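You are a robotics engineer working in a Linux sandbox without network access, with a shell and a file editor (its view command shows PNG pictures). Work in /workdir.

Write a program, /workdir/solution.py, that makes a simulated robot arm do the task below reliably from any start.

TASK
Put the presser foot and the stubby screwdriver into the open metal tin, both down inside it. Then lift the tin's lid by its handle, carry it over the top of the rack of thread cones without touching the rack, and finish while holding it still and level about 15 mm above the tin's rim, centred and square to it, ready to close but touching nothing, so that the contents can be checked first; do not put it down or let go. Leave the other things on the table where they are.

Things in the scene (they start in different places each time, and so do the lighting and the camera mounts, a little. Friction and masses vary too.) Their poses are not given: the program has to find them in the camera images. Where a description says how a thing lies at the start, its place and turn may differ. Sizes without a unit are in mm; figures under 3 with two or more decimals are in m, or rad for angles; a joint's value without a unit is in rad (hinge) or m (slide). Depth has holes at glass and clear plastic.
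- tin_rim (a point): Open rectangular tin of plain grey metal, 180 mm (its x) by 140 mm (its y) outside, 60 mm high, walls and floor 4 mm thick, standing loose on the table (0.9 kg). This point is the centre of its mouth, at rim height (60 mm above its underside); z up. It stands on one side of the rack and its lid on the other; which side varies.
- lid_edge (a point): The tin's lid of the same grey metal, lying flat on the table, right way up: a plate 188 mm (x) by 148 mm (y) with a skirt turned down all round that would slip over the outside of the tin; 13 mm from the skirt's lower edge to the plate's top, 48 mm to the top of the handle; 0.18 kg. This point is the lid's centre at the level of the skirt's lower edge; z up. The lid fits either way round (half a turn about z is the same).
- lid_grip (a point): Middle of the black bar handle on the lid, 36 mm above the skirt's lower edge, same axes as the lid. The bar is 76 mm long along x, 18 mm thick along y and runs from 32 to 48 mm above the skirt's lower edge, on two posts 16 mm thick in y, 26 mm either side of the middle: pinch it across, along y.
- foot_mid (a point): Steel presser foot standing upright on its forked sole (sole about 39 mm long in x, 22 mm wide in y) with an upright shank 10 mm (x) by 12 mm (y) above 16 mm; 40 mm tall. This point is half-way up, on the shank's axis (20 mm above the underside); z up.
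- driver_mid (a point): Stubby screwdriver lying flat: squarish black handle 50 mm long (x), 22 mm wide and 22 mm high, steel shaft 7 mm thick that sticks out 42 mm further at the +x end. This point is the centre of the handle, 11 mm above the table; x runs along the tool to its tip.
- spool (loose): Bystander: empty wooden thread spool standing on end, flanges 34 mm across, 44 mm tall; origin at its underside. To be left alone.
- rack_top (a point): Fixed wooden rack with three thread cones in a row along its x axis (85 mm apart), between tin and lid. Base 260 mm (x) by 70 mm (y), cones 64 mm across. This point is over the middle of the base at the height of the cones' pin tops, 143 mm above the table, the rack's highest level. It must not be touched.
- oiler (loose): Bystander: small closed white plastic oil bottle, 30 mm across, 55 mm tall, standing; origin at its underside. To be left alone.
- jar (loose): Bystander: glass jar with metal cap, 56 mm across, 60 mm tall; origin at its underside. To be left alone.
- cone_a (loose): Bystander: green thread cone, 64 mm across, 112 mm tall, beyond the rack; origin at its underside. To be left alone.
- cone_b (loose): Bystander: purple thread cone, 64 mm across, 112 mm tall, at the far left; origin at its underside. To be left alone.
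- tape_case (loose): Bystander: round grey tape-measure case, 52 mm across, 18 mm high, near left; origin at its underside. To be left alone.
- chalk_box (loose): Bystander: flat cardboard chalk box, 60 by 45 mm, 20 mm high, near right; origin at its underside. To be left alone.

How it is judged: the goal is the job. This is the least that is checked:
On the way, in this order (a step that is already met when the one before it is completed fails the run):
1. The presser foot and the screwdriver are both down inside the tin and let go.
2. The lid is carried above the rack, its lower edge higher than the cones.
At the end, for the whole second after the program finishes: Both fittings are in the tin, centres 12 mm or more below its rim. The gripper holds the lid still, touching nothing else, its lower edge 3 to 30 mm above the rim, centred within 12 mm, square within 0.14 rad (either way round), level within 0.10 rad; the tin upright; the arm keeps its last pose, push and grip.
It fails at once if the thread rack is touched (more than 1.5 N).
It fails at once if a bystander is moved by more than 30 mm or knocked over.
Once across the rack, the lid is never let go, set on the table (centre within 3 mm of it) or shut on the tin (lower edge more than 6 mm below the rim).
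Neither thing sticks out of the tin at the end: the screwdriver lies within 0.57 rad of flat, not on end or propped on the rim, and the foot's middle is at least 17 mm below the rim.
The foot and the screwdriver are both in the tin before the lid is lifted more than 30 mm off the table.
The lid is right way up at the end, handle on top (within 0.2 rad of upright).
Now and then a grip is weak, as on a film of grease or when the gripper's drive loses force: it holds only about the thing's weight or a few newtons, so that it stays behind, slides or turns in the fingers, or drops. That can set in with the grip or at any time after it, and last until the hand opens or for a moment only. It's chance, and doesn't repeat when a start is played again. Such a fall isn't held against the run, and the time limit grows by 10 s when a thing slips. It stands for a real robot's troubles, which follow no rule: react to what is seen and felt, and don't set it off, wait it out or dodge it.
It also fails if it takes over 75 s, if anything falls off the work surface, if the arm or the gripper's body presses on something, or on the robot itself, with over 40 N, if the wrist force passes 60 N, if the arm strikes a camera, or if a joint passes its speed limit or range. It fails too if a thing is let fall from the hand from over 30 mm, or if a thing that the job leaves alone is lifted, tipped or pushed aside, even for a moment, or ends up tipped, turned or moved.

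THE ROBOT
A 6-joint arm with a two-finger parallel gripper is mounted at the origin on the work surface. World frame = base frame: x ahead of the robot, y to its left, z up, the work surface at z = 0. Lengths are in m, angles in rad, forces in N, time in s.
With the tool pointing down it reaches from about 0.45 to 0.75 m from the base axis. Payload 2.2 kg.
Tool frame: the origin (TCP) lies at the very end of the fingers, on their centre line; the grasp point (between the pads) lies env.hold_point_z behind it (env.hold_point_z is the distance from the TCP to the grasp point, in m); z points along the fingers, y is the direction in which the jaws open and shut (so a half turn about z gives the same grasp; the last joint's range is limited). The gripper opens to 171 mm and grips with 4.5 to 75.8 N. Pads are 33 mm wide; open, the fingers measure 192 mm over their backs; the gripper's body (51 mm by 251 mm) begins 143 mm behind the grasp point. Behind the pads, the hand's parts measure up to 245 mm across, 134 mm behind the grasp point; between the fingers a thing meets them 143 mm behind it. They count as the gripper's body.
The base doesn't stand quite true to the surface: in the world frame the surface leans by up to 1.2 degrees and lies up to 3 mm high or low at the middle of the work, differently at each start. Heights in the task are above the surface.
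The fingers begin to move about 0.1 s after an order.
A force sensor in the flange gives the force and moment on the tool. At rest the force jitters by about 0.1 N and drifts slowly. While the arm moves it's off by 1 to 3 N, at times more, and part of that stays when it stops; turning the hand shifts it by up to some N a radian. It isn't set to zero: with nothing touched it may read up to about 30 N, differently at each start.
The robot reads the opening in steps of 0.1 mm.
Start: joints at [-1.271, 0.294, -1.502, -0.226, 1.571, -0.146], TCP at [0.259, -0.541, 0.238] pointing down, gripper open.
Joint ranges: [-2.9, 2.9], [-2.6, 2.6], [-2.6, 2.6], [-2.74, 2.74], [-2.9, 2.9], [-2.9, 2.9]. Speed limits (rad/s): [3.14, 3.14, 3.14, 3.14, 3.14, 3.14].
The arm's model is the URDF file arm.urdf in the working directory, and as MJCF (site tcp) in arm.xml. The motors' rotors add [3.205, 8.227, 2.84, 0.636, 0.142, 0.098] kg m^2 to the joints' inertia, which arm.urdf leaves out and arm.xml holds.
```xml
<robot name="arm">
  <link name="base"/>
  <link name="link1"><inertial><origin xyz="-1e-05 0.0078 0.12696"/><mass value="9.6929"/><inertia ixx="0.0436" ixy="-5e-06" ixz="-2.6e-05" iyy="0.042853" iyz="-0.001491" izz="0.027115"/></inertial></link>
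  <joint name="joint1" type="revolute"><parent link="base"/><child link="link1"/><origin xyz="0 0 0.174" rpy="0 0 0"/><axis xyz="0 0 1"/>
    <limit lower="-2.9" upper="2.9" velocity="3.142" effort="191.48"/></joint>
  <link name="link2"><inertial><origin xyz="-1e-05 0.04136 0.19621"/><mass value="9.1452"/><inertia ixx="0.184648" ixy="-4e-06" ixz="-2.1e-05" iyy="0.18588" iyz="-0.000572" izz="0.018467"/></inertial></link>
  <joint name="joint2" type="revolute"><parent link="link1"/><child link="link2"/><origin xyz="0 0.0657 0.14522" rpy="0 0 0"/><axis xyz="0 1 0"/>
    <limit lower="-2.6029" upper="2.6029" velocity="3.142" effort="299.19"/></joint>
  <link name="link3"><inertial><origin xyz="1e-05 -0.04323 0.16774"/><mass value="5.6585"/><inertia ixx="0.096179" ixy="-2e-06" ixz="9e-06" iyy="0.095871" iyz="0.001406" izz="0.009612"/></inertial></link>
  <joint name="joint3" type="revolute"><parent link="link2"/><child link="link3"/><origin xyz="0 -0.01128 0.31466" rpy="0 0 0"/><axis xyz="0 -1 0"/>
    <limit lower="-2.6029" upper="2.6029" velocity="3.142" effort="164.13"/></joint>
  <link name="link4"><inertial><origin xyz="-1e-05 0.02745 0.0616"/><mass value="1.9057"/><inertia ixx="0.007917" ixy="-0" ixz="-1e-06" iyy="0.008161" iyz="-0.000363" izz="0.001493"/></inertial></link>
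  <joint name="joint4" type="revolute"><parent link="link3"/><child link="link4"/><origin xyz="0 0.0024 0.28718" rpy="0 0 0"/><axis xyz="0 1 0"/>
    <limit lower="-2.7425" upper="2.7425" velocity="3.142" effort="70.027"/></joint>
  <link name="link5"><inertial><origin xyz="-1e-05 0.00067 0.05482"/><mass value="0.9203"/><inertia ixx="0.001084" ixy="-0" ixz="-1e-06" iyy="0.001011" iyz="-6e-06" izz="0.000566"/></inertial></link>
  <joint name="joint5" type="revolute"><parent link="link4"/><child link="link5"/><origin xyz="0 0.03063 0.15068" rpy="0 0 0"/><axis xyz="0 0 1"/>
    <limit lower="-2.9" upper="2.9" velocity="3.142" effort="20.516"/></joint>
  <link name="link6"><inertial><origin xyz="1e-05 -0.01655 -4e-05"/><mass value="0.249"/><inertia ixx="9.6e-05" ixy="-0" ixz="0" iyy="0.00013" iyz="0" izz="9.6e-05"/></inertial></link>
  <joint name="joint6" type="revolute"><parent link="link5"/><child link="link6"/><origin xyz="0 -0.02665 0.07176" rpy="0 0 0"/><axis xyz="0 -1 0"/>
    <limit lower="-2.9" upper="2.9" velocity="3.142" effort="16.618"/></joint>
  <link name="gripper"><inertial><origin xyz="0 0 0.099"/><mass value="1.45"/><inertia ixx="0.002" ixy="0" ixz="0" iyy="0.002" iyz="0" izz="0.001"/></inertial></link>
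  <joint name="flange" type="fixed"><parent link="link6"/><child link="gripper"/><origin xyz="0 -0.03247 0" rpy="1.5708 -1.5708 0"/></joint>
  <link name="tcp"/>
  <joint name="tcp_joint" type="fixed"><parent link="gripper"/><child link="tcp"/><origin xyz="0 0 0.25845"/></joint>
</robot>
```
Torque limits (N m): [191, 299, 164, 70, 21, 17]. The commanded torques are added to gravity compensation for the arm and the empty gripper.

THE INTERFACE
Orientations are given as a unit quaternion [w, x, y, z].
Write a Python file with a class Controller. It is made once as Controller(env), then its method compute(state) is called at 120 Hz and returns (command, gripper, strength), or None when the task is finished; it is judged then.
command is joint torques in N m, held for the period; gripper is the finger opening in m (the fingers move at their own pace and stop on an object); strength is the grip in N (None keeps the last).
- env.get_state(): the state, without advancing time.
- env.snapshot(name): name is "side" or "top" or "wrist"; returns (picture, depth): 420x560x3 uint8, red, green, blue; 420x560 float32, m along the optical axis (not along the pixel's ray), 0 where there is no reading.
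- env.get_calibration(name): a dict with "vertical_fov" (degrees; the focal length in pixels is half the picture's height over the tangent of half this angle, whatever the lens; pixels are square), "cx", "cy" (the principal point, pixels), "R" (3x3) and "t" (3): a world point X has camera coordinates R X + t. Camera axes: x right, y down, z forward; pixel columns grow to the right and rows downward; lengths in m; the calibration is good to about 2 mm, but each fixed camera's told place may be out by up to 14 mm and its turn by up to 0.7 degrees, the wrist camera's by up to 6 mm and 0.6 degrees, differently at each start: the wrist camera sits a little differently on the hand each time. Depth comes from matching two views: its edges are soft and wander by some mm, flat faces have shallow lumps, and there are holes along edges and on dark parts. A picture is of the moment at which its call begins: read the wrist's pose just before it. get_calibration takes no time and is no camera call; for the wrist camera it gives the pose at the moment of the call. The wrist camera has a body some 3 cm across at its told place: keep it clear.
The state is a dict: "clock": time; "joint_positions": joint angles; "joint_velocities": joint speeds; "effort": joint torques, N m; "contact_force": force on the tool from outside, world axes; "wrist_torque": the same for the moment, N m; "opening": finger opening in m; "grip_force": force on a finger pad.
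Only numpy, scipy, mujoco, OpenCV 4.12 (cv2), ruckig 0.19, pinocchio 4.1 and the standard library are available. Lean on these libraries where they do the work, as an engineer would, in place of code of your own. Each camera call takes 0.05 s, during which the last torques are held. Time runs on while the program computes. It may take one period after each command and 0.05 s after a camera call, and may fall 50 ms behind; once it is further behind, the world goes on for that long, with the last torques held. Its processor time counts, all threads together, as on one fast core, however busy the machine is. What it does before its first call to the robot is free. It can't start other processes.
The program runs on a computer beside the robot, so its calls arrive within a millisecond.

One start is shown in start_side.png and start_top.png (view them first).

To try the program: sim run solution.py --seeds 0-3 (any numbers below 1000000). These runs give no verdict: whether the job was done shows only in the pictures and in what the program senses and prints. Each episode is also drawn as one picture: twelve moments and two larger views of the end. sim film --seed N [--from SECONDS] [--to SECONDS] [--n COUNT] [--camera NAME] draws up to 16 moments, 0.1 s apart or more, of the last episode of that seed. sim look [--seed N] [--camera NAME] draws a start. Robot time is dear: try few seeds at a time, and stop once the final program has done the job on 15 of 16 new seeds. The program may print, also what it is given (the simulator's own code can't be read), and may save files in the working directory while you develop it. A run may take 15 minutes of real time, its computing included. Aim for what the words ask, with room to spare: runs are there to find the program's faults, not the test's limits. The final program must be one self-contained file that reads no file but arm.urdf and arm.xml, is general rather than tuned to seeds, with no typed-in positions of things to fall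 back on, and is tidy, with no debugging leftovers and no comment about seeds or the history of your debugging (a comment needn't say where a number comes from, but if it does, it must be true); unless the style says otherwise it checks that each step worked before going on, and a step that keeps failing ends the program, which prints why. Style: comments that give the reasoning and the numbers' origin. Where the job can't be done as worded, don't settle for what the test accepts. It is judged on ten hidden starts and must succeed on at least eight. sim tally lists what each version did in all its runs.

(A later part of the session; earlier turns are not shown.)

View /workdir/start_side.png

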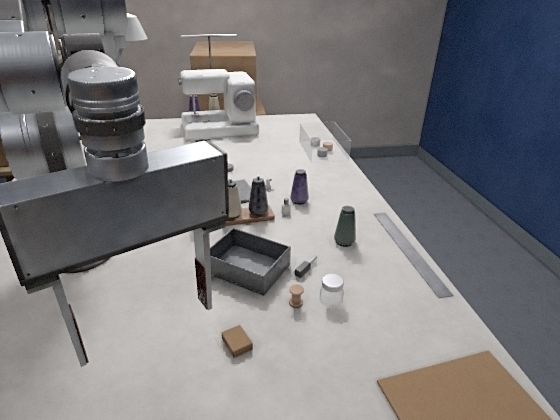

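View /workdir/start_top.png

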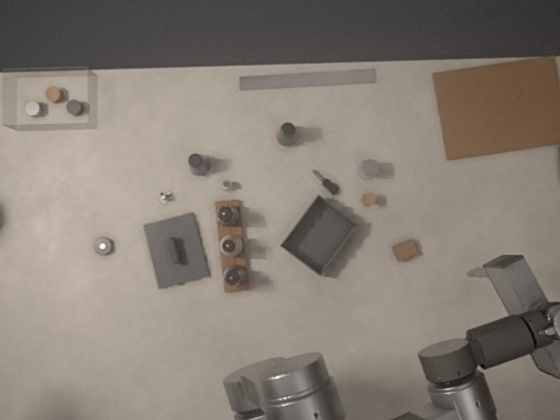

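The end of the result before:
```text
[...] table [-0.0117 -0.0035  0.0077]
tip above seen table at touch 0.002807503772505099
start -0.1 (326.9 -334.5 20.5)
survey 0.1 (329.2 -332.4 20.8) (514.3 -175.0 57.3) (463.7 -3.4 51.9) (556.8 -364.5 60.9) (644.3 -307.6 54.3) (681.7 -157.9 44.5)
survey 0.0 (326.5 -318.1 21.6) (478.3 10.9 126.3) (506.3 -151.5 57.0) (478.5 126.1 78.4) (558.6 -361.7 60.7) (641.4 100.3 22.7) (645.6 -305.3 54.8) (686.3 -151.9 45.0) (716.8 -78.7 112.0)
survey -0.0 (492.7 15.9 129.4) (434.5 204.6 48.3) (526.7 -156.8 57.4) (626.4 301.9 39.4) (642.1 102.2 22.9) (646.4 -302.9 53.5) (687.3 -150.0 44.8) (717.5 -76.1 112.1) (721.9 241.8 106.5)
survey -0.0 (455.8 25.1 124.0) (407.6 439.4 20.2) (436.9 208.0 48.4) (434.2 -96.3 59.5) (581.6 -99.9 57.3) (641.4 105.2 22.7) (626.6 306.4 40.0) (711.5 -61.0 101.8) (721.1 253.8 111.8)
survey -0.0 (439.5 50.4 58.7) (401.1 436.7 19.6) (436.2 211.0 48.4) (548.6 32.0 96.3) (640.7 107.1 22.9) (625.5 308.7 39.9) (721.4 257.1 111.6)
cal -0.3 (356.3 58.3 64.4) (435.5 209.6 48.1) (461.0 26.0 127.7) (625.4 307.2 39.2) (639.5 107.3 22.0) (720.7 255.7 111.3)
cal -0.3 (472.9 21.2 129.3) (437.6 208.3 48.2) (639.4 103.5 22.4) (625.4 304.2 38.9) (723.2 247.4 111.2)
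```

```bash
cd /workdir; cat > solution.py <<'E'
"""Stow the presser foot and the screwdriver in the tin, then hold the lid just above it.

Everything is measured with the wrist camera, whose depth is far cleaner than that of the
fixed cameras. A first sweep calibrates that camera against the table and the fingers and
yields a height map of the fixed scene. The three things to be moved are whatever stands
out of that map, so the same code finds them at the start and again after a slip.

Units are m, rad, N and s. Poses are 4x4 matrices in the table frame (z = 0 on the table)
unless a name says otherwise. Steps that take time are generators, resumed once per tick.
"""
from dataclasses import dataclass

import cv2
import mujoco
import numpy as np
import ruckig
from scipy.optimize import least_squares
from scipy.spatial.transform import Rotation

DT = 1 / 120

# Sizes from the task description.
TIN_HALF = np.array([0.090, 0.070])
TIN_WALL = 0.004
TIN_HEIGHT = 0.060
LID_HALF = np.array([0.094, 0.074])
LID_PLATE = 0.013                # top of the plate above the skirt's lower edge
LID_BAR = 0.018                  # thickness of the handle
LID_GAP = 0.015                  # wanted gap between skirt and rim
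RACK_HEIGHT = 0.143
CONE_PITCH = 0.085
FULL_OPENING = 0.171
PAD_HALF = 0.0165
FINGER_THICK = 0.0105            # (192 - 171) / 2
BODY_HALF = np.array([0.026, 0.126])
BODY_RISE = 0.1455               # lowest part of the hand above the fingertips: 134 + 11.5

# The pads end in a ledge this far behind the fingertips, as the depth camera sees it;
# measured by touching the table with the fingertips.
PAD_LEDGE = 0.0834

# Fingertip heights. When travelling, the carried lid clears the rack by 63 mm and the
# screwdriver would clear it even if it swung to hang tip down.
TRAVEL_Z = 0.225
LOOK_Z = 0.185
SURVEY_Z = 0.30
LID_GRIP_Z = 0.019               # 6 mm above the plate: as much pad under the bar as is safe

# Five overlapping views cover the sector that the arm can reach pointing down.
SURVEY_AZIMUTHS = (-0.66, -0.33, 0.0, 0.33, 0.66)
SURVEY_RADIUS = 0.62
WORK_RADII = (0.33, 0.82)

PART_GRIP = 20.0                 # many times the parts' weight, yet they slide before anything jams
LID_GRIP = 45.0
LIGHT_GRIP = 5.0
TOUCH_FORCE = 6.0                # twice the force sensor's error while moving
MAX_TRIES = 5                    # for each of the three things

# Limits of (azimuth, radius, height, yaw from the radial, pitch, roll).
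VELOCITY = np.array([0.9, 0.35, 0.35, 2.0, 0.8, 0.8])
ACCELERATION = np.array([2.2, 1.3, 1.5, 6.0, 3.0, 3.0])
JERK = 7 * ACCELERATION
JOINT_SPEED = 2.3                # of the 3.14 allowed
CREEP = 0.07                     # speed wherever a contact is possible

CELL = 0.002
MAP_ORIGIN = np.array([0.05, -0.80])
MAP_SHAPE = (430, 800)
CELL_XY = MAP_ORIGIN + CELL * (np.stack(np.indices(MAP_SHAPE), axis=-1) + 0.5)

FLIP = np.diag([1.0, -1.0, -1.0, 1.0])       # turns a z-up frame into a downward tool frame
HALF_TURN = np.diag([-1.0, -1.0, 1.0, 1.0])


class Failure(Exception):
    """The job cannot go on; the message says why."""


# ---------------------------------------------------------------------------- geometry

def frame(rotation, position):
    pose = np.eye(4)
    pose[:3, :3], pose[:3, 3] = rotation, position
    return pose


def upright(xy, z, yaw):
    return frame(Rotation.from_euler("z", yaw).as_matrix(), [*xy, z])


def on_plane(normal, x_hint, position):
    """Frame with z along the normal and x as near as possible to the hint."""
    z = normal / np.linalg.norm(normal)
    x = x_hint - z * (x_hint @ z)
    x /= np.linalg.norm(x)
    return frame(np.c_[x, np.cross(z, x), z], position)


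def shift(x=0.0, y=0.0, z=0.0):
    return frame(np.eye(3), [x, y, z])


def at_height(pose, z):
    return shift(z=z - pose[2, 3]) @ pose


def apply(pose, points):
    return points @ pose[:3, :3].T + pose[:3, 3]


def local(pose, points):
    return (points - pose[:3, 3]) @ pose[:3, :3]


def local_xy(pose, xy):
    return (xy - pose[:2, 3]) @ pose[:2, :2]


def yaw_of(pose):
    return np.arctan2(pose[1, 0], pose[0, 0])


def wrap(angle):
    return (angle + np.pi) % (2 * np.pi) - np.pi


def difference(a, b):
    """Distance and angle between two poses."""
    turn = Rotation.from_matrix(a[:3, :3].T @ b[:3, :3]).magnitude()
    return np.linalg.norm(a[:3, 3] - b[:3, 3]), turn


def to_coords(pose):
    """Cylindrical tool coordinates: paths in them curve round the base, so stay in reach."""
    x, y, z = pose[:3, 3]
    azimuth = np.arctan2(y, x)
    yaw, pitch, roll = Rotation.from_matrix((pose @ FLIP)[:3, :3]).as_euler("ZYX")
    return np.array([azimuth, np.hypot(x, y), z, wrap(yaw - azimuth), pitch, roll])


def from_coords(coords):
    azimuth, radius, z, yaw, pitch, roll = coords
    rotation = Rotation.from_euler("ZYX", [azimuth + yaw, pitch, roll]).as_matrix()
    return frame(rotation, [radius * np.cos(azimuth), radius * np.sin(azimuth), z]) @ FLIP


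def outward(pose):
    """Of the two equivalent grasps, the one that keeps the last joint near mid-range."""
    return pose if abs(to_coords(pose)[3]) <= np.pi / 2 else pose @ HALF_TURN


def box_distance(xy, centre, half):
    """Distance to an axis-aligned rectangle along the worse axis; negative inside."""
    return (np.abs(xy - centre) - half).max(axis=-1)


def bounding_rect(xy):
    """Centre, (length, width) and long-axis yaw of the smallest enclosing rectangle."""
    centre, size, degrees = cv2.minAreaRect((1000 * xy).astype(np.float32))
    yaw = np.radians(degrees) + (np.pi / 2 if size[0] < size[1] else 0.0)
    return np.array(centre) / 1000, np.sort(size)[::-1] / 1000, yaw


def fit_plane(points, tolerance=0.002):
    """Normal (towards +z) and centroid of the dominant plane, by RANSAC and a refit."""
    sample = points[::max(1, len(points) // 1500)]
    a, b, c = sample[np.random.default_rng(0).integers(len(sample), size=(3, 60))]
    normals = np.cross(b - a, c - a)
    lengths = np.linalg.norm(normals, axis=1)
    normals /= lengths[:, None] + 1e-12
    votes = (np.abs(sample @ normals.T - (a * normals).sum(axis=1)) < tolerance).sum(axis=0)
    best = np.argmax(votes * (lengths > 1e-8))
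    normal, centre = normals[best], a[best]
    for _ in range(3):
        inliers = points[np.abs((points - centre) @ normal) < tolerance]
        centre = inliers.mean(axis=0)
        normal = np.linalg.eigh(np.cov(inliers.T))[1][:, 0]
    return normal * np.sign(normal[2]), centre


# ------------------------------------------------------------------------ wrist camera

@dataclass
class Shot:
    hand: np.ndarray             # tool pose in the base frame
    cloud: np.ndarray            # one point per pixel, tool frame, by the told calibration
    valid: np.ndarray

    @classmethod
    def from_depth(cls, depth, calibration, hand):
        depth = cv2.medianBlur(depth, 3)
        rows, cols = np.indices(depth.shape, dtype=np.float32)
        focal = depth.shape[0] / 2 / np.tan(np.radians(calibration["vertical_fov"]) / 2)
        cloud = np.dstack([(cols - calibration["cx"]) / focal * depth,
                           (rows - calibration["cy"]) / focal * depth, depth])
        # Pixels on a big depth step hang in mid-air between the two surfaces.
        kernel = np.ones((3, 3), np.uint8)
        step = cv2.dilate(depth, kernel) - cv2.erode(np.where(depth > 0, depth, 9), kernel)
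        cloud = local(frame(calibration["R"], calibration["t"]) @ hand, cloud.reshape(-1, 3))
        return cls(hand, cloud.reshape(*depth.shape, 3), (depth > 0) & (step < 0.04))

    def scene(self):
        """The points beyond the fingertips, without the blurred outline of the hand."""
        own = (self.valid & (self.cloud[..., 2] < 0.015)).astype(np.uint8)
        return self.cloud[self.valid & (cv2.dilate(own, np.ones((11, 11), np.uint8)) == 0)]


def calibrate(shots):
    """Correction of the told camera pose (tool frame), and the table frame (base frame).

    The shots are taken at different yaws with the fingers fully open. The table must have
    the same normal in all of them, which gives the camera's tilt; the fingers' faces, whose
    place in the tool frame is known, give its remaining turn and its offset.
    """
    samples = [shot.scene()[::16] for shot in shots]
    rows, slopes = [], []
    for shot, points in zip(shots, samples):
        normal, _ = fit_plane(apply(shot.hand, points))
        rows.append(np.c_[np.cross(shot.hand[:3, :2].T, normal)[:, :2].T, -np.eye(2)])
        slopes.append(-normal[:2])
    tilt = np.linalg.lstsq(np.vstack(rows), np.concatenate(slopes), rcond=None)[0][:2]
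    rotation = Rotation.from_rotvec([*tilt, 0.0])

    own = np.vstack([shot.cloud[shot.valid & (shot.cloud[..., 2] < 0)] for shot in shots[:3]])
    x, y, z = rotation.apply(own).T
    beside_pad = (z > -0.07) & (z < -0.02)
    pads, flanks = [], []
    for side in (1, -1):
        pads.append(np.median(y[beside_pad & (np.abs(x) < 0.007) & (side * y > 0)]))
        behind = side * (y - pads[-1])
        flanks.append(np.median(x[beside_pad & (behind > 0.003) & (behind < 0.008)]))
    ledge = ((np.abs(x - flanks[0] + PAD_HALF) < 0.011) & (np.abs(y - pads[0] - 0.0016) < 0.0006)
             & (np.abs(z + PAD_LEDGE) < 0.012))
    turn = (flanks[0] - flanks[1]) / (FULL_OPENING + FINGER_THICK)
    offset = np.array([PAD_HALF - np.mean(flanks), -np.mean(pads), -PAD_LEDGE - np.median(z[ledge])])
    if not np.linalg.norm(offset) < 0.015:
        raise Failure("the wrist camera could not be calibrated on the fingers")
    correction = frame((Rotation.from_euler("z", turn) * rotation).as_matrix(), offset)

    normal, centre = fit_plane(np.vstack([apply(shot.hand @ correction, points)
                                          for shot, points in zip(shots, samples)]))
    return correction, on_plane(normal, np.array([1.0, 0.0, 0.0]), normal * (normal @ centre))


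# -------------------------------------------------------------------------- height maps

def cell_of(points):
    cells = np.floor((points[:, :2] - MAP_ORIGIN) / CELL).astype(int)
    return tuple(cells.clip(0, np.array(MAP_SHAPE) - 1).T)


def height_map(points):
    heights = np.zeros(MAP_SHAPE, np.float32)
    np.maximum.at(heights, cell_of(points), points[:, 2].astype(np.float32))
    return cv2.morphologyEx(heights, cv2.MORPH_CLOSE, np.ones((3, 3), np.uint8))


def disc(radius):
    size = 2 * round(radius / CELL) + 1
    return cv2.getStructuringElement(cv2.MORPH_ELLIPSE, (size, size))


def grow(mask, radius):
    return cv2.dilate(mask.astype(np.uint8), disc(radius)) > 0


def thick_part(mask, radius):
    """The part of a mask that a disc of this radius fits into."""
    return cv2.morphologyEx(mask.astype(np.uint8), cv2.MORPH_OPEN, disc(radius)) > 0


def blobs(mask, min_area):
    """Connected regions of a mask, largest first."""
    _, labels, stats, _ = cv2.connectedComponentsWithStats(mask.astype(np.uint8))
    areas = stats[1:, cv2.CC_STAT_AREA] * CELL ** 2
    return [labels == i + 1 for i in np.argsort(-areas) if areas[i] >= min_area]


def rect_mask(pose, half, centre=(0.0, 0.0)):
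    return box_distance(local_xy(pose, CELL_XY), centre, half) < 0


def cell_tops(heights, mask):
    return np.c_[CELL_XY[mask], heights[mask]]


# --------------------------------------------------------------- finding the fixed scene

def find_rack_pins(heights):
    """The rack's cones are the only things in the work area higher than the 112 mm loose ones."""
    tall = (heights > 0.121) & (heights < RACK_HEIGHT + 0.01)
    tops = np.array([CELL_XY[blob].mean(axis=0) for blob in blobs(tall, 3e-4)])
    for middle in tops:
        ends = tops[np.abs(np.linalg.norm(tops - middle, axis=1) - CONE_PITCH) < 0.012]
        if len(ends) == 2:
            return np.array([ends[0], middle, ends[1]])
    raise Failure("the rack's three cones were not found")


def find_tin(heights):
    """Rough pose of the tin, by matching a hollow rectangle against what is at rim height."""
    rim = ((heights > 0.045) & (heights < 0.066)).astype(np.float32)
    rim = cv2.resize(rim, None, fx=0.5, fy=0.5, interpolation=cv2.INTER_AREA)
    grid = 2 * CELL * (np.stack(np.indices((61, 61)), axis=-1) - 30)
    best, pose = 0.0, None
    for yaw in np.arange(0, np.pi, np.pi / 45):
        distance = box_distance(local_xy(upright((0, 0), 0, yaw), grid), 0, TIN_HALF - TIN_WALL / 2)
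        ring, inside = np.abs(distance) < 0.004, distance < -0.012
        template = (ring / ring.sum() - inside / inside.sum()).astype(np.float32)
        _, score, _, (col, row) = cv2.minMaxLoc(cv2.filter2D(rim, -1, template))
        if score > best:
            best, pose = score, upright(MAP_ORIGIN + 2 * CELL * (np.array([row, col]) + 0.5), 0, yaw)
    if best < 0.25:
        raise Failure("the tin was not found")
    return pose


def refine_tin(tin, points):
    """Fit the middle line of the walls to the points on the rim."""
    half = TIN_HALF - TIN_WALL / 2
    rim = points[np.abs(points[:, 2] - TIN_HEIGHT) < 0.007, :2]
    rim = rim[np.abs(box_distance(local_xy(tin, rim), 0, half)) < 0.012]
    if len(rim) < 150:
        raise Failure("the tin's rim is not where it was")
    fit = least_squares(lambda p: box_distance(local_xy(upright(p[:2], 0, p[2]), rim), 0, half),
                        [*tin[:2, 3], yaw_of(tin)], loss="soft_l1", f_scale=0.002).x
    return upright(fit[:2], 0, fit[2])


def find_lid_outline(heights):
    """Rough pose of the lid as it lies at the start: the one large flat at plate height."""
    plates = blobs(thick_part(np.abs(heights - LID_PLATE) < 0.004, 0.008), 0.01)
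    if not plates:
        raise Failure("the lid was not found")
    centre, _, yaw = bounding_rect(CELL_XY[plates[0]])
    return upright(centre, 0, yaw)


# ------------------------------------------------------------ finding the things to move

@dataclass
class Sight:
    """A point cloud, and what stands out of the known scene in it."""
    points: np.ndarray
    heights: np.ndarray
    ground: np.ndarray           # height of the known scene
    fresh: np.ndarray            # mask of the cells that rise above it

    @classmethod
    def of(cls, points, ground):
        heights = height_map(points)
        radius = np.linalg.norm(CELL_XY, axis=-1)
        # The known scene is widened by the error with which two views line up.
        fresh = heights > cv2.dilate(ground, disc(0.004)) + 0.0045
        return cls(points, heights, ground, fresh & (radius > WORK_RADII[0]) & (radius < WORK_RADII[1]))

    def points_in(self, mask):
        return self.points[mask[cell_of(self.points)]]


@dataclass
class Part:
    """The screwdriver or the foot."""
    body: np.ndarray             # points on it
    support: float               # height of what it rests on
    grasps: list                 # (tool pose, width) pairs, the best first

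    @property
    def centre(self):
        return bounding_rect(self.body[:, :2])[0]

    @property
    def top(self):
        return np.percentile(self.body[:, 2], 98)

    def footprint(self):
        mask = np.zeros(MAP_SHAPE, bool)
        mask[cell_of(self.body)] = True
        return grow(mask, 0.006)


def find_driver(sight, near=None):
    """The handle is the only 50 x 22 mm block; the shaft shows which end is the tip."""
    rise = np.where(sight.fresh, sight.heights - sight.ground, 0)
    handles = []
    for blob in blobs(thick_part(rise > 0.015, 0.006), 5e-4):
        centre, (length, width), yaw = bounding_rect(CELL_XY[blob])
        if 0.034 < length < 0.066 and 0.014 < width < 0.031 and length > 1.4 * width:
            handles.append((blob, centre, yaw))
    if near is not None:
        handles.sort(key=lambda handle: np.linalg.norm(handle[1] - near))
    for blob, centre, yaw in handles:
        support = float(np.median(sight.ground[blob]))
        points = sight.points_in(grow(blob, 0.002))
        centre, _, yaw = bounding_rect(points[points[:, 2] > support + 0.015, :2])
        poses = [upright(centre, support, yaw + turn) for turn in (0, np.pi)]
        shafts = [(sight.fresh & rect_mask(pose, (0.015, 0.006), (0.047, 0))).sum() for pose in poses]
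        pose = poses[int(np.argmax(shafts))]
        outline = rect_mask(pose, (0.029, 0.015)) | rect_mask(pose, (0.025, 0.008), (0.046, 0))
        body = sight.points_in(outline & sight.fresh)
        # Fingertips 16 mm under the handle's top face. The steel shaft draws the centre of
        # mass towards the tip, so that is where a pinch has the least moment to hold.
        top = np.median(sight.heights[blob]) - support
        grasps = [(pose @ shift(x, 0, top - depth) @ FLIP, 0.022)
                  for x in (0.006, 0.0, 0.012, -0.008, -0.016) for depth in (0.017, 0.013)]
        return Part(body, support, grasps)
    return None


def find_foot(sight, driver, near=None):
    """Without `near`, only a standing foot counts: a 40 mm peak thinner than any bystander.

    With it, the bystanders are part of the known scene, and any fresh lump of the right
    size will do, since a dropped foot may lie any way up.
    """
    fresh = sight.fresh & ~driver.footprint() if driver else sight.fresh
    lumps = []
    for blob in blobs(fresh, 1.2e-4):
        rise = (sight.heights - sight.ground)[blob]
        centre, (length, width), _ = bounding_rect(CELL_XY[blob])
        if near is None:
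            fits = 0.033 < rise.max() < 0.047 and (rise > 0.025).sum() * CELL ** 2 < 6e-4
        else:
            fits = rise.max() > 0.012 and 2e-6 < rise.sum() * CELL ** 2 < 2e-5
        if fits and length < 0.07 and width > 0.009:
            lumps.append((0.0 if near is None else np.linalg.norm(centre - near), blob))
    if not lumps:
        return None
    blob = min(lumps, key=lambda lump: lump[0])[1]
    support = float(np.median(sight.ground[blob]))
    body = sight.points_in(blob)
    body = body[body[:, 2] > support + 0.004]
    top = np.percentile(body[:, 2], 98)
    peak = body[body[:, 2] > top - 0.004, :2].mean(axis=0)
    spread = np.linalg.norm(body[body[:, 2] > support + 0.014, :2] - peak, axis=1)
    if top - support > 0.033 and np.percentile(spread, 90) < 0.017:
        return standing_foot(sight, blob, peak, support, driver)
    # Lying: pinch it low down, across its narrowest way if there is room.
    centre, _, yaw = bounding_rect(body[:, :2])
    poses = [upright(centre, support + 0.003, yaw + turn) @ FLIP for turn in np.arange(12) * np.pi / 12]
    grasps = []
    for pose in poses:
        across = local(pose, body)[:, 1]
        grasps.append((pose @ shift(y=(across.max() + across.min()) / 2), np.ptp(across)))
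    return Part(body, support, sorted(grasps, key=lambda grasp: grasp[1]))


def standing_foot(sight, blob, shank, support, driver):
    """Take the foot's heading from its sole, which is barely higher than the depth noise."""
    around = (np.linalg.norm(CELL_XY - shank, axis=-1) < 0.034)
    around &= cv2.dilate(sight.ground, disc(0.004)) < support + 0.003
    if driver:
        around &= ~driver.footprint()
    level = np.percentile(sight.heights[around], 35)
    raised = thick_part(around & (sight.heights > level + 0.0018), 0.002) | blob
    outline = max(blobs(raised, 0), key=lambda region: (region & blob).sum())
    body = sight.points_in(outline)
    body = body[body[:, 2] > level + 0.0012]
    sole = body[body[:, 2] < level + 0.009]
    yaw = bounding_rect((sole if len(sole) > 30 else body)[:, :2])[2]
    # The shank begins 16 mm up. Pinching along the sole is best: the foot hardly tips that
    # way, and the pads miss the thumb screw on the shank's side.
    grasps = [(upright(shank, support + 0.017, yaw + turn) @ FLIP @ shift(x), width)
              for turn, width in ((np.pi / 2, 0.012), (0.0, 0.026)) for x in (0.0, 0.008, -0.008)]
    return Part(body, support, grasps)


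def find_lid(sight):
    """Pose of the lid (centre of its lower edge), lying flat or tilted, handle up."""
    for blob in blobs(sight.fresh, 0.006):
        points = sight.points_in(blob)
        normal, centre = fit_plane(points)
        plane = on_plane(normal, np.array([1.0, 0.0, 0.0]), centre)
        points = local(plane, points)
        # The bar's top face is 35 mm above the plate.
        bar = points[np.abs(points[:, 2] - 0.035) < 0.005, :2]
        if normal[2] < 0.7 or len(bar) < 100:
            continue
        bar = bar[np.linalg.norm(bar - np.median(bar, axis=0), axis=1) < 0.048]
        middle, size, yaw = bounding_rect(bar)
        if np.abs(size - (0.076, LID_BAR)).max() > 0.012:
            continue
        # The plate's outline gives the heading more exactly, if all of it is in view.
        plate = bounding_rect(points[np.abs(points[:, 2]) < 0.0025, :2])
        if np.abs(plate[1] - 2 * LID_HALF).max() < 0.006:
            middle, _, yaw = plate
        return plane @ upright(middle, -LID_PLATE, yaw)
    return None


def find_held_lid(points):
    """Pose of the lid in the tool frame, or None if it is not in the hand.

    The pinch fixes its sideways place and heading. The plate's plane shows how far it has
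    slid down or swung, and the edge under the camera how far it has slid along the bar.
    """
    points = points[(np.abs(points[:, 1]) < 0.066) & (np.abs(points[:, 2] - 0.01) < 0.07)]
    plate = points[(np.abs(points[:, 0]) < 0.07) & (np.abs(points[:, 1]) > 0.03)]
    if len(plate) < 2000:
        return None
    normal, centre = fit_plane(plate)
    plane = on_plane(-normal, np.array([1.0, 0.0, 0.0]), [0.0, 0.0, normal @ centre / normal[2]])
    points = local(plane, points)
    counts, edges = np.histogram(points[np.abs(points[:, 2]) < 0.003, 0], np.arange(0.02, 0.16, 0.002))
    full = np.flatnonzero(counts > 0.5 * counts.max())
    if len(full) < 10:
        return None
    return plane @ shift(edges[full[-1] + 1] - LID_HALF[0], 0.0, -LID_PLATE)


def clearance(hand, opening, obstacles):
    """Least room between obstacle points and the hand coming down its axis to this pose."""
    points = local(hand, obstacles)
    body = np.maximum(box_distance(points[:, :2], 0, BODY_HALF), points[:, 2] + BODY_RISE)
    high = points[points[:, 2] < 0.001, :2]
    fingers = box_distance(np.abs(high), (0, (opening + FINGER_THICK) / 2), (PAD_HALF, FINGER_THICK / 2))
    return min(body.min(initial=1.0), fingers.min(initial=1.0))


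# ------------------------------------------------------------------------------ the arm

class Arm:
    """Kinematics, trajectories and the torque servo."""

    BANDWIDTH = 25.0             # rad/s: stiff, yet calm at 120 Hz and through a camera call

    def __init__(self):
        self.model = mujoco.MjModel.from_xml_path("arm.xml")
        self.model.opt.gravity[:] = 0        # the robot compensates gravity itself
        self.data = mujoco.MjData(self.model)
        self.table = np.eye(4)               # table frame in the base frame
        self.state = None
        self.q = None
        self.dq, self.ddq, self.integral = np.zeros((3, 6))

    def forward(self, q):
        """Tool pose in the base frame."""
        self.data.qpos[:] = q
        mujoco.mj_kinematics(self.model, self.data)
        return frame(self.data.site_xmat[0].reshape(3, 3), self.data.site_xpos[0])

    @property
    def pose(self):
        """The commanded tool pose."""
        return np.linalg.inv(self.table) @ self.forward(self.q)

    def inverse(self, pose, q):
        """Joint angles for a pose by Newton's method from q; None if it does not converge."""
        goal, jacobian = self.table @ pose, np.zeros((6, 6))
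        for _ in range(25):
            now = self.forward(q)
            turn = Rotation.from_matrix(goal[:3, :3] @ now[:3, :3].T).as_rotvec()
            error = np.r_[goal[:3, 3] - now[:3, 3], turn]
            if np.abs(error).max() < 1e-7:
                return q
            mujoco.mj_comPos(self.model, self.data)
            mujoco.mj_jacSite(self.model, self.data, jacobian[:3], jacobian[3:], 0)
            step = np.linalg.solve(jacobian, error)
            q = q + step * min(1.0, 0.4 / np.abs(step).max())
        return None

    def allowed(self, q):
        """Inside the joint ranges, and the elbow bent enough to stay clear of the singularity."""
        return q is not None and (np.abs(q) < self.model.jnt_range[:, 1] - 0.05).all() and q[2] < -0.25

    def reaches(self, *poses):
        for pose in poses:
            azimuth, _, _, yaw, _, _ = to_coords(pose)
            guess = np.array([azimuth, 0.3, -1.5, -0.23, np.pi / 2, -yaw])    # elbow up, tool down
            if not self.allowed(self.inverse(pose, guess)):
                return False
        return True

    def torque(self):
        """Computed torque; the integral takes up joint friction and the payload."""
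        error = self.q - self.state["joint_positions"]
        self.integral += error * DT
        w = self.BANDWIDTH
        self.data.qpos[:] = self.state["joint_positions"]
        self.data.qvel[:] = self.dq
        self.data.qacc[:] = (self.ddq + w ** 2 * error + 0.2 * w ** 3 * self.integral
                             + 1.6 * w * (self.dq - self.state["joint_velocities"]))
        mujoco.mj_inverse(self.model, self.data)
        return self.data.qfrc_inverse.copy()

    def wait(self, seconds):
        end = self.state["clock"] + seconds
        while self.state["clock"] < end:
            yield

    def move(self, pose, via=None, speed=None, touch=None, alarm=None):
        """Move the tool; returns False if it stopped short.

        It passes `via` without stopping, and stops if the vertical force changes by more
        than `touch` or if `alarm()` turns true.
        """
        start, goal = to_coords(self.pose), to_coords(pose)
        limit = VELOCITY.copy()
        if speed:
            limit[:3] = speed / start[1], speed, speed
        rest = np.zeros(6)
        if via is None:
            legs = [self._leg(start, rest, goal, rest, limit)]
        else:
            middle = to_coords(via)
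            passing = rest.copy()
            if (middle[0] - start[0]) * (goal[0] - middle[0]) > 0:
                passing[0] = 0.5 * np.sign(goal[0] - start[0])
            legs = [self._leg(start, rest, middle, passing, limit),
                    self._leg(middle, passing, goal, rest, limit)]
        rate = self._safe_rate(legs)
        yield
        force = self.state["contact_force"][2]

        def interrupted():
            bumped = touch is not None and abs(self.state["contact_force"][2] - force) > touch
            return bumped or (alarm is not None and alarm())

        stopped = yield from self._follow(legs, rate, interrupted)
        if stopped is not None:
            yield from self._follow([self._brake(*stopped)], rate, lambda: False)
        self.dq, self.ddq = np.zeros((2, 6))
        return stopped is None

    @staticmethod
    def _solve(request):
        trajectory = ruckig.Trajectory(6)
        ruckig.Ruckig(6).calculate(request, trajectory)
        return trajectory

    def _leg(self, start, start_velocity, goal, goal_velocity, limit):
        request = ruckig.InputParameter(6)
        # Rounding keeps numerical dust out of the coordinates that are not meant to move.
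        request.current_position, request.current_velocity = start.round(6), start_velocity
        request.target_position, request.target_velocity = goal.round(6), goal_velocity
        request.max_velocity, request.max_acceleration, request.max_jerk = limit, ACCELERATION, JERK
        request.synchronization = ruckig.Synchronization.Phase
        return self._solve(request)

    def _brake(self, position, velocity, acceleration):
        request = ruckig.InputParameter(6)
        request.control_interface = ruckig.ControlInterface.Velocity
        request.synchronization = ruckig.Synchronization.No
        request.current_position, request.current_velocity = position, velocity
        request.current_acceleration = acceleration
        request.max_acceleration, request.max_jerk = 2 * ACCELERATION, 8 * JERK
        return self._solve(request)

    @staticmethod
    def _sample(legs, time):
        for leg in legs[:-1]:
            if time < leg.duration:
                return leg.at_time(max(time, 0.0))
            time -= leg.duration
        return legs[-1].at_time(min(max(time, 0.0), legs[-1].duration))

    def _safe_rate(self, legs):
        """Check the path in joint space; returns the playback rate that the joint speeds allow."""
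        times = np.linspace(0, sum(leg.duration for leg in legs), 16)
        path = [self.q]
        for time in times[1:]:
            path.append(self.inverse(from_coords(self._sample(legs, time)[0]), path[-1]))
            if not self.allowed(path[-1]):
                raise Failure("a move would leave the arm's reach")
        fastest = np.abs(np.diff(path, axis=0)).max() / max(times[1], DT)
        return JOINT_SPEED / max(fastest, JOINT_SPEED)

    def _follow(self, legs, rate, interrupted):
        """Feed a path to the servo; if interrupted, returns the path's state at that moment."""
        begin, duration = self.state["clock"], sum(leg.duration for leg in legs)
        while True:
            time = (self.state["clock"] - begin) * rate
            if interrupted():
                return self._sample(legs, time)
            before, self.q, after = (
                self.inverse(from_coords(self._sample(legs, time + k * DT * rate)[0]), self.q)
                for k in (-1, 0, 1))
            self.dq = (after - before) / (2 * DT)
            self.ddq = (after - 2 * self.q + before) / DT ** 2 if time > 0 else np.zeros(6)
            if time >= duration:
                return None
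            yield


# ------------------------------------------------------------------------------ the job

class Controller:
    def __init__(self, env):
        self.env = env
        self.arm = Arm()
        self.opening, self.strength = FULL_OPENING, PART_GRIP
        self.correction = np.eye(4)          # of the wrist camera's told pose
        self.ground = None                   # height map of all that is not being moved
        self.tin = self.lid = self.pins = None
        self.parts = {}                      # name -> Part as last seen, None if lost
        self.job = self.run()

    def compute(self, state):
        self.arm.state = state
        if self.arm.q is None:
            self.arm.q = np.array(state["joint_positions"])
        try:
            next(self.job)
        except StopIteration:
            return None
        except Failure as failure:
            self.say(f"giving up: {failure}")
            return None
        return self.arm.torque(), self.opening, self.strength

    def say(self, message):
        print(f"[{self.arm.state['clock']:5.1f} s] {message}")

    def run(self):
        yield from self.map_scene()
        yield from self.stow_parts()
        yield from self.present_lid()

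    # Looking

    def shoot(self):
        yield from self.arm.wait(0.1)
        hand = self.arm.forward(self.env.get_state()["joint_positions"])
        calibration = self.env.get_calibration("wrist")
        shot = Shot.from_depth(self.env.snapshot("wrist")[1], calibration, hand)
        yield
        return shot

    def table_points(self, shots):
        to_table = np.linalg.inv(self.arm.table)
        return np.vstack([apply(to_table @ shot.hand @ self.correction, shot.scene()) for shot in shots])

    def sweep(self):
        """Shots of the whole work area, beginning at the nearer end."""
        self.opening = FULL_OPENING
        shots = []
        for azimuth in SURVEY_AZIMUTHS[::1 if self.arm.pose[1, 3] < 0 else -1]:
            yield from self.arm.move(from_coords([azimuth, SURVEY_RADIUS, SURVEY_Z, 0, 0, 0]))
            shots.append((yield from self.shoot()))
        return shots

    def look_at(self, xy, yaw, z, back):
        """Look down at a spot from `back` behind it, so that the fingers do not hide it."""
        hand = upright(xy, z, yaw) @ shift(-back) @ FLIP
        if not self.arm.reaches(hand):
            radius = np.clip(np.linalg.norm(xy) - back, 0.40, 0.68)
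            hand = from_coords([np.arctan2(xy[1], xy[0]), radius, z, 0, 0, 0])
        yield from self.arm.move(hand)
        return Sight.of(self.table_points([(yield from self.shoot())]), self.ground)

    def search(self, find, near, name):
        """Find a lost thing: around where it was lost, then over the whole work area."""
        self.opening = FULL_OPENING
        found = find((yield from self.look_at(near, np.arctan2(near[1], near[0]), SURVEY_Z, 0.03)))
        if found is None:
            found = find(Sight.of(self.table_points((yield from self.sweep())), self.ground))
        if found is None:
            raise Failure(f"the {name} cannot be found, or lies so that it cannot be picked up")
        return found

    def map_scene(self):
        shots = [(yield from self.shoot())]
        shots += yield from self.sweep()
        self.correction, self.arm.table = calibrate(shots)
        yield
        points = self.table_points(shots)
        heights = height_map(points)
        yield
        self.pins = find_rack_pins(heights)
        self.tin = refine_tin(find_tin(heights), points)
        self.lid = find_lid_outline(heights)
        yield
        # The two parts are told from the bystanders by shape, with the large things masked.
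        large = (rect_mask(self.tin, TIN_HALF + 0.004) | rect_mask(self.lid, LID_HALF + 0.004)
                 | grow(heights > 0.08, 0.014))
        sight = Sight.of(points, np.where(large, 1, 0).astype(np.float32))
        driver = find_driver(sight)
        self.parts = {"screwdriver": driver, "foot": find_foot(sight, driver)}
        self.ground = np.where(heights > 0.006, heights, 0)
        for name, part in self.parts.items():
            if part is None:
                raise Failure(f"the {name} was not found")
            self.ground[grow(part.footprint(), 0.002) & ~large] = 0
        # Thin edges read low in depth, so the walls and pins are entered at their true height.
        self.ground[rect_mask(self.tin, TIN_HALF)] = TIN_HEIGHT
        self.ground[rect_mask(self.tin, TIN_HALF - TIN_WALL)] = TIN_WALL
        for pin in self.pins:
            self.ground[np.linalg.norm(CELL_XY - pin, axis=-1) < 0.010] = RACK_HEIGHT

    def obstacles(self, xy, skip=None):
        """Points on everything within the hand's span of a spot, but for one part."""
        near = np.linalg.norm(CELL_XY - xy, axis=-1) < 0.21
        others = [part.body for name, part in self.parts.items() if part and name != skip]
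        return np.vstack([cell_tops(self.ground, near & (self.ground > 0.006)), *others])

    # Gripping

    def empty(self):
        """The fingers have closed on nothing: even the screwdriver's shaft keeps them 7 mm apart."""
        return self.arm.state["opening"] < 0.002

    def weak(self):
        return self.arm.state["grip_force"] < 0.3 * self.strength

    def open_to(self, opening):
        self.opening = opening
        end = self.arm.state["clock"] + 2.0
        while abs(self.arm.state["opening"] - opening) > 0.0015:
            if self.arm.state["clock"] > end:
                raise Failure("the fingers do not reach the ordered opening")
            yield

    def close(self, strength):
        """Close until the fingers come to rest; returns whether they hold something firmly."""
        self.opening, self.strength = 0.0, strength
        yield from self.arm.wait(0.2)
        last = np.inf
        while abs(self.arm.state["opening"] - last) > 0.0003:
            last = self.arm.state["opening"]
            yield from self.arm.wait(0.12)
        return not self.empty() and not self.weak()

    def rise(self, alarm=None):
        """Straight up to travelling height, or as near to it as the arm reaches."""
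        for z in (TRAVEL_Z, LOOK_Z):
            above = at_height(self.arm.pose, z)
            if self.arm.reaches(above):
                break
        return (yield from self.arm.move(above, alarm=alarm))

    def grasp(self, hand, opening, approach, strength):
        """Come down on a thing, the last `approach` slowly, and pinch it; False if that failed."""
        self.opening = opening
        ready = hand @ shift(z=-approach)
        yield from self.arm.move(at_height(ready, max(LOOK_Z, ready[2, 3])))
        yield from self.open_to(opening)
        arrived = ((yield from self.arm.move(ready, touch=2 * TOUCH_FORCE))
                   and (yield from self.arm.move(hand, speed=CREEP, touch=TOUCH_FORCE)))
        # Meeting the surface in the last millimetres does no harm to the grasp.
        if not arrived and difference(self.arm.pose, hand)[0] < 0.004:
            arrived = yield from self.arm.move(self.arm.pose @ shift(z=-0.003))
        if arrived and (yield from self.close(strength)):
            return True
        self.say("the grip is empty or weak" if arrived else "the fingers met something on the way down")
        yield from self.open_to(opening)
        yield from self.rise()
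        return False

    # The two parts

    def find_part(self, name, sight, near):
        if name == "screwdriver":
            return find_driver(sight, near)
        return find_foot(sight, find_driver(sight), near)

    def stowed(self, name):
        """Inside the walls and low. Lying flat the screwdriver's top is 26 mm up, the foot's at most 44."""
        part = self.parts[name]
        if part is None:
            return False
        inside = box_distance(local_xy(self.tin, part.body[:, :2]), 0, TIN_HALF).max() < 0
        return inside and part.top < (0.042 if name == "screwdriver" else 0.052)

    def stow_parts(self):
        tries = dict.fromkeys(self.parts, 0)
        while waiting := [name for name in self.parts if not self.stowed(name)]:
            name = waiting[0]
            if self.parts[name] is None:
                near = self.arm.pose[:2, 3]
                self.parts[name] = yield from self.search(
                    lambda sight: self.find_part(name, sight, near), near, name)
                if self.stowed(name):
                    yield from self.check_tin(name)
                continue
            tries[name] += 1
            if tries[name] > MAX_TRIES:
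                raise Failure(f"the {name} is not down in the tin after {MAX_TRIES} tries")
            yield from self.stow(name)
        self.say("both parts are seen down in the tin")

    def stow(self, name):
        """One try at moving a part into the tin; leaves self.parts up to date."""
        part = self.parts[name]
        hand, width = part.grasps[0]
        self.opening = width + 0.024
        sight = yield from self.look_at(part.centre, yaw_of(outward(hand)), LOOK_Z, 0.045)
        seen = self.parts[name] = self.find_part(name, sight, part.centre)
        if seen is None or np.linalg.norm(seen.centre - part.centre) > 0.03:
            return                           # not, or only partly, in this view: look again
        hand, opening = self.choose_grasp(name)
        yield
        target = self.choose_place(name, hand, opening)
        if not (yield from self.grasp(hand, opening, seen.top - hand[2, 3] + 0.008, PART_GRIP)):
            return
        self.parts[name] = None
        release = max(opening, self.arm.state["opening"] + 0.010)
        carried = ((yield from self.rise(self.empty))
                   and (yield from self.arm.move(at_height(target, TRAVEL_Z), alarm=self.empty))
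                   and (yield from self.lower_part(target)))
        if not carried:
            self.say(f"the {name} slipped out of the fingers")
            yield from self.rise()
            return
        yield from self.open_to(release)
        yield from self.arm.wait(0.1)
        yield from self.rise()
        yield from self.check_tin(name)

    def choose_grasp(self, name):
        """The first grasp with ample room round the hand, or else the roomiest."""
        part = self.parts[name]
        obstacles = self.obstacles(part.centre, skip=name)
        best = (0.001, None, None)
        for gap in (0.010, 0.005):           # between each pad and the part
            for hand, width in part.grasps:
                hand, opening = outward(hand), width + 2 * gap
                room = clearance(hand, opening, obstacles)
                if room > best[0] and self.arm.reaches(hand, at_height(hand, LOOK_Z)):
                    best = (room, hand, opening)
                    if room > 0.008:
                        return best[1:]
        if best[1] is None:
            raise Failure(f"the {name} lies where the hand cannot get at it")
        return best[1:]

    def choose_place(self, name, hand, opening):
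        """Tool pose that sets the part on the tin's floor, clear of the walls and the other part."""
        part = self.parts[name]
        held = local(hand, part.body)[:, :2]
        low, high = held.min(axis=0), held.max(axis=0)
        middle, half = (low + high) / 2, (high - low) / 2
        obstacles = self.obstacles(self.tin[:2, 3], skip=name)
        z = hand[2, 3] - part.support + TIN_WALL + 0.001

        # Each part has its own half of the tin, the screwdriver lengthwise so that it has
        # room to fall flat should it have turned in the fingers.
        wanted = np.array([0.0, 0.024 if name == "screwdriver" else -0.030])
        spots = 0.008 * (np.indices((15, 11)).reshape(2, -1).T - (7, 5))
        spots = spots[np.argsort(np.linalg.norm(spots - wanted, axis=1))]
        turns = np.arange(0, 2 * np.pi, np.pi if name == "screwdriver" else np.pi / 2)
        best = (0.002, None)
        for spot in spots:
            poses = [self.tin @ upright(spot, z, turn) @ FLIP @ shift(*-middle) for turn in turns]
            for pose in sorted(poses, key=lambda p: abs(to_coords(p)[3] - to_coords(hand)[3])):
                room = box_distance(local(pose, obstacles)[:, :2], middle, half).min()
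                if room > best[0]:
                    room = min(room, clearance(pose, opening, obstacles))
                if room > best[0] and self.arm.reaches(pose, at_height(pose, TRAVEL_Z)):
                    best = (room, pose)
                    if room > 0.012:
                        return pose
        if best[1] is None:
            raise Failure(f"there is no room for the {name} in the tin")
        return best[1]

    def lower_part(self, target):
        """Lower the part to the tin's floor; False if it is lost on the way."""
        # Below 100 mm a part that hangs lower than it was gripped could meet the floor.
        yield from self.arm.move(at_height(target, 0.10), touch=2 * TOUCH_FORCE, alarm=self.empty)
        yield from self.arm.move(target, speed=CREEP, touch=TOUCH_FORCE, alarm=self.empty)
        if not self.empty() and self.arm.pose[2, 3] > target[2, 3] + 0.004:
            self.say("the part touched down early; easing the grip to let it settle")
            self.strength = LIGHT_GRIP
            yield from self.arm.wait(0.3)
            yield from self.arm.move(target, speed=CREEP / 2, touch=2 * TOUCH_FORCE, alarm=self.empty)
        return not self.empty()

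    def check_tin(self, newest):
        """Look straight down into the tin, and update the tin and the parts that should be in it."""
        centre = self.tin[:2, 3]
        sight = yield from self.look_at(centre, yaw_of(self.arm.pose), TRAVEL_Z, 0.07)
        expected = [name for name in self.parts if name == newest or self.stowed(name)]
        self.tin = refine_tin(self.tin, sight.points)
        sight.fresh &= rect_mask(self.tin, TIN_HALF + 0.03)
        for name in expected:
            self.parts[name] = self.find_part(name, sight, centre)
        self.say(f"the {newest} is {'down in' if self.stowed(newest) else 'not down in'} the tin")

    # The lid

    def present_lid(self):
        # From here on the lid is the thing to be found, and the tin's contents are scenery.
        self.ground[rect_mask(self.lid, LID_HALF + 0.008) & (self.ground < 0.055)] = 0
        self.ground[rect_mask(self.tin, TIN_HALF - TIN_WALL)] = 0.045
        crossed = False
        for _ in range(MAX_TRIES):
            if not (yield from self.take_lid(may_put_back=not crossed)):
                continue
            above = at_height(outward(self.tin @ FLIP), TRAVEL_Z)
            via = None
            if not crossed:
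                yaw = (to_coords(self.arm.pose)[3] + to_coords(above)[3]) / 2
                x, y = self.pins[1]
                via = from_coords([np.arctan2(y, x), np.hypot(x, y), TRAVEL_Z, yaw, 0, 0])
            if (yield from self.arm.move(above, via=via, alarm=self.empty)):
                crossed = True
                if (yield from self.hold_lid()):
                    return
            self.say("the lid slipped out of the fingers")
            self.lid = None
            yield from self.rise()
        raise Failure(f"the lid is not held over the tin after {MAX_TRIES} tries")

    def held_lid(self):
        shot = yield from self.shoot()
        return None if self.empty() else find_held_lid(apply(self.correction, shot.cloud[shot.valid]))

    def take_lid(self, may_put_back):
        """Pick the lid up to travelling height; False if it stayed behind, fell or was put back."""
        if self.lid is None:
            self.lid = yield from self.search(find_lid, self.arm.pose[:2, 3], "lid")
        opening = self.opening = LID_BAR + 0.024
        sight = yield from self.look_at(self.lid[:2, 3], yaw_of(outward(self.lid @ FLIP)), TRAVEL_Z, 0.07)
        self.lid = find_lid(sight)
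        if self.lid is None:
            return False
        hand = outward(self.lid @ shift(z=LID_GRIP_Z) @ FLIP)
        if not self.arm.reaches(hand) or clearance(hand, opening, self.obstacles(hand[:2, 3])) < 0.002:
            raise Failure("the lid lies where the hand cannot get at it")
        if not (yield from self.grasp(hand, opening, 0.037, LID_GRIP)):
            return False

        # The grip is checked just off the table and again at the top, because on this side
        # of the rack a sliding lid can still be put back and taken afresh.
        gripped = shift(z=LID_GRIP_Z) @ FLIP
        for z in (hand[2, 3] + 0.015, TRAVEL_Z):
            yield from self.arm.move(at_height(hand, z), alarm=self.empty)
            held = yield from self.held_lid()
            if held is None:
                self.say("the lid slipped out of the fingers")
                yield from self.open_to(opening)
                yield from self.rise()
                return False
            slide, swing = difference(held, gripped)
            if may_put_back and (slide > 0.007 or swing > 0.08 or self.weak()):
                self.say("the lid is sliding in the fingers; putting it back")
                down = shift(z=max(0.0, held[2, 3] - LID_GRIP_Z)) @ hand
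                low = min(z, down[2, 3] + 0.01 + LID_HALF[0] * np.sin(swing))
                yield from self.arm.move(at_height(hand, low), touch=2 * TOUCH_FORCE, alarm=self.empty)
                yield from self.arm.move(down, speed=CREEP, touch=TOUCH_FORCE, alarm=self.empty)
                yield from self.open_to(opening)
                yield from self.rise()
                return False
        return True

    def hold_lid(self):
        """Steer the lid, as it is seen in the hand, to its place; False if it falls."""
        goal = outward(self.tin @ FLIP) @ FLIP @ shift(z=TIN_HEIGHT + LID_GAP)
        previous = None
        for _ in range(40):
            held = yield from self.held_lid()
            if held is None:
                return False
            lid = self.arm.pose @ held
            offset, tilt = difference(lid, goal)
            if offset < 0.003 and tilt < 0.025:
                # Two like sights a while apart show that it is not creeping in the fingers.
                if previous is not None and (np.array(difference(held, previous)) < (0.0025, 0.01)).all() \
                        and abs(held[2, 3] - previous[2, 3]) < 0.0007:
                    self.say(f"holding the lid {1000 * (lid[2, 3] - TIN_HEIGHT):.1f} mm above the rim")
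                    return True
                previous = held
                yield from self.arm.wait(0.25)
                continue
            # Stop for another look 25 mm short, in case it slides during the descent.
            far = lid[2, 3] > goal[2, 3] + 0.04
            target = (shift(z=0.025) if far else np.eye(4)) @ goal @ np.linalg.inv(held)
            yield from self.arm.move(target, speed=None if far else CREEP,
                                     touch=2 * TOUCH_FORCE, alarm=self.empty)
            previous = None
        raise Failure("the lid does not come to rest in the fingers")
E
cat > off.py <<'E'
import pickle,sys,time,numpy as np,cv2
from solution import *
np.set_printoptions(precision=4,suppress=True,linewidth=160)
ims=[]
for fn in sys.argv[1:]:
    D=pickle.load(open(fn,'rb'));c=Controller(None)
    sh=lambda V:Shot.from_depth(V['z'],V['k'],frame(V['tcp'][1],V['tcp'][0]))
    t=time.time();S=[sh(V) for V in D['v'] if V['tag'] in('start','survey')];print('shot',(time.time()-t)/len(S))
    def one():
        return S[0]; yield
    def rest():
        return S[1:]; yield
    c.shoot=one;c.sweep=rest
    t=time.time()
    for _ in c.map_scene(): print('dt',time.time()-t);t=time.time()
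    print('dt',time.time()-t);print(c.correction,c.arm.table,c.pins,c.tin[:2,3],yaw_of(c.tin),c.lid[:2,3],yaw_of(c.lid),sep='\n')
    for n,p in c.parts.items():
        t=time.time();h,o=c.choose_grasp(n);pl=c.choose_place(n,h,o);print(n,p.centre,p.top,h[:3,3],yaw_of(h),o,local(c.tin,pl[:3,3]),time.time()-t)
    for V in D['v']:
        if V['tag'] in('start',):continue
        t=time.time();s=Sight.of(c.table_points([sh(V)]),c.ground);d=find_driver(s);f=find_foot(s,d,c.parts['foot'].centre)
        print(V['tag'],'%.2f'%(time.time()-t),[(p.grasps[0][0][:3,3],round(yaw_of(p.grasps[0][0]),2),len(p.grasps)) if p else None for p in (d,f)])
    H=height_map(c.table_points(S))
    ims.append(np.hstack([cv2.applyColorMap(np.clip(h/.08*255,0,255).astype('u1'),cv2.COLORMAP_TURBO)[::-1,::-1] for h in (H,c.ground)]))
cv2.imwrite('m.png',np.vstack(ims))
E
python off.py data/s_271094.pkl data/t_271094.pkl
```

View /workdir/m.png

```text
shot 0.02321147918701172
dt 0.09795522689819336
dt 0.14507627487182617
Traceback (most recent call last):
  File "/workdir/off.py", line 15, in <module>
    for _ in c.map_scene(): print('dt',time.time()-t);t=time.time()
             ~~~~~~~~~~~^^
  File "/workdir/solution.py", line 770, in map_scene
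    self.pins = find_rack_pins(heights)
                ~~~~~~~~~~~~~~^^^^^^^^^
  File "/workdir/solution.py", line 298, in find_rack_pins
    raise Failure("the rack's three cones were not found")
solution.Failure: the rack's three cones were not found
```

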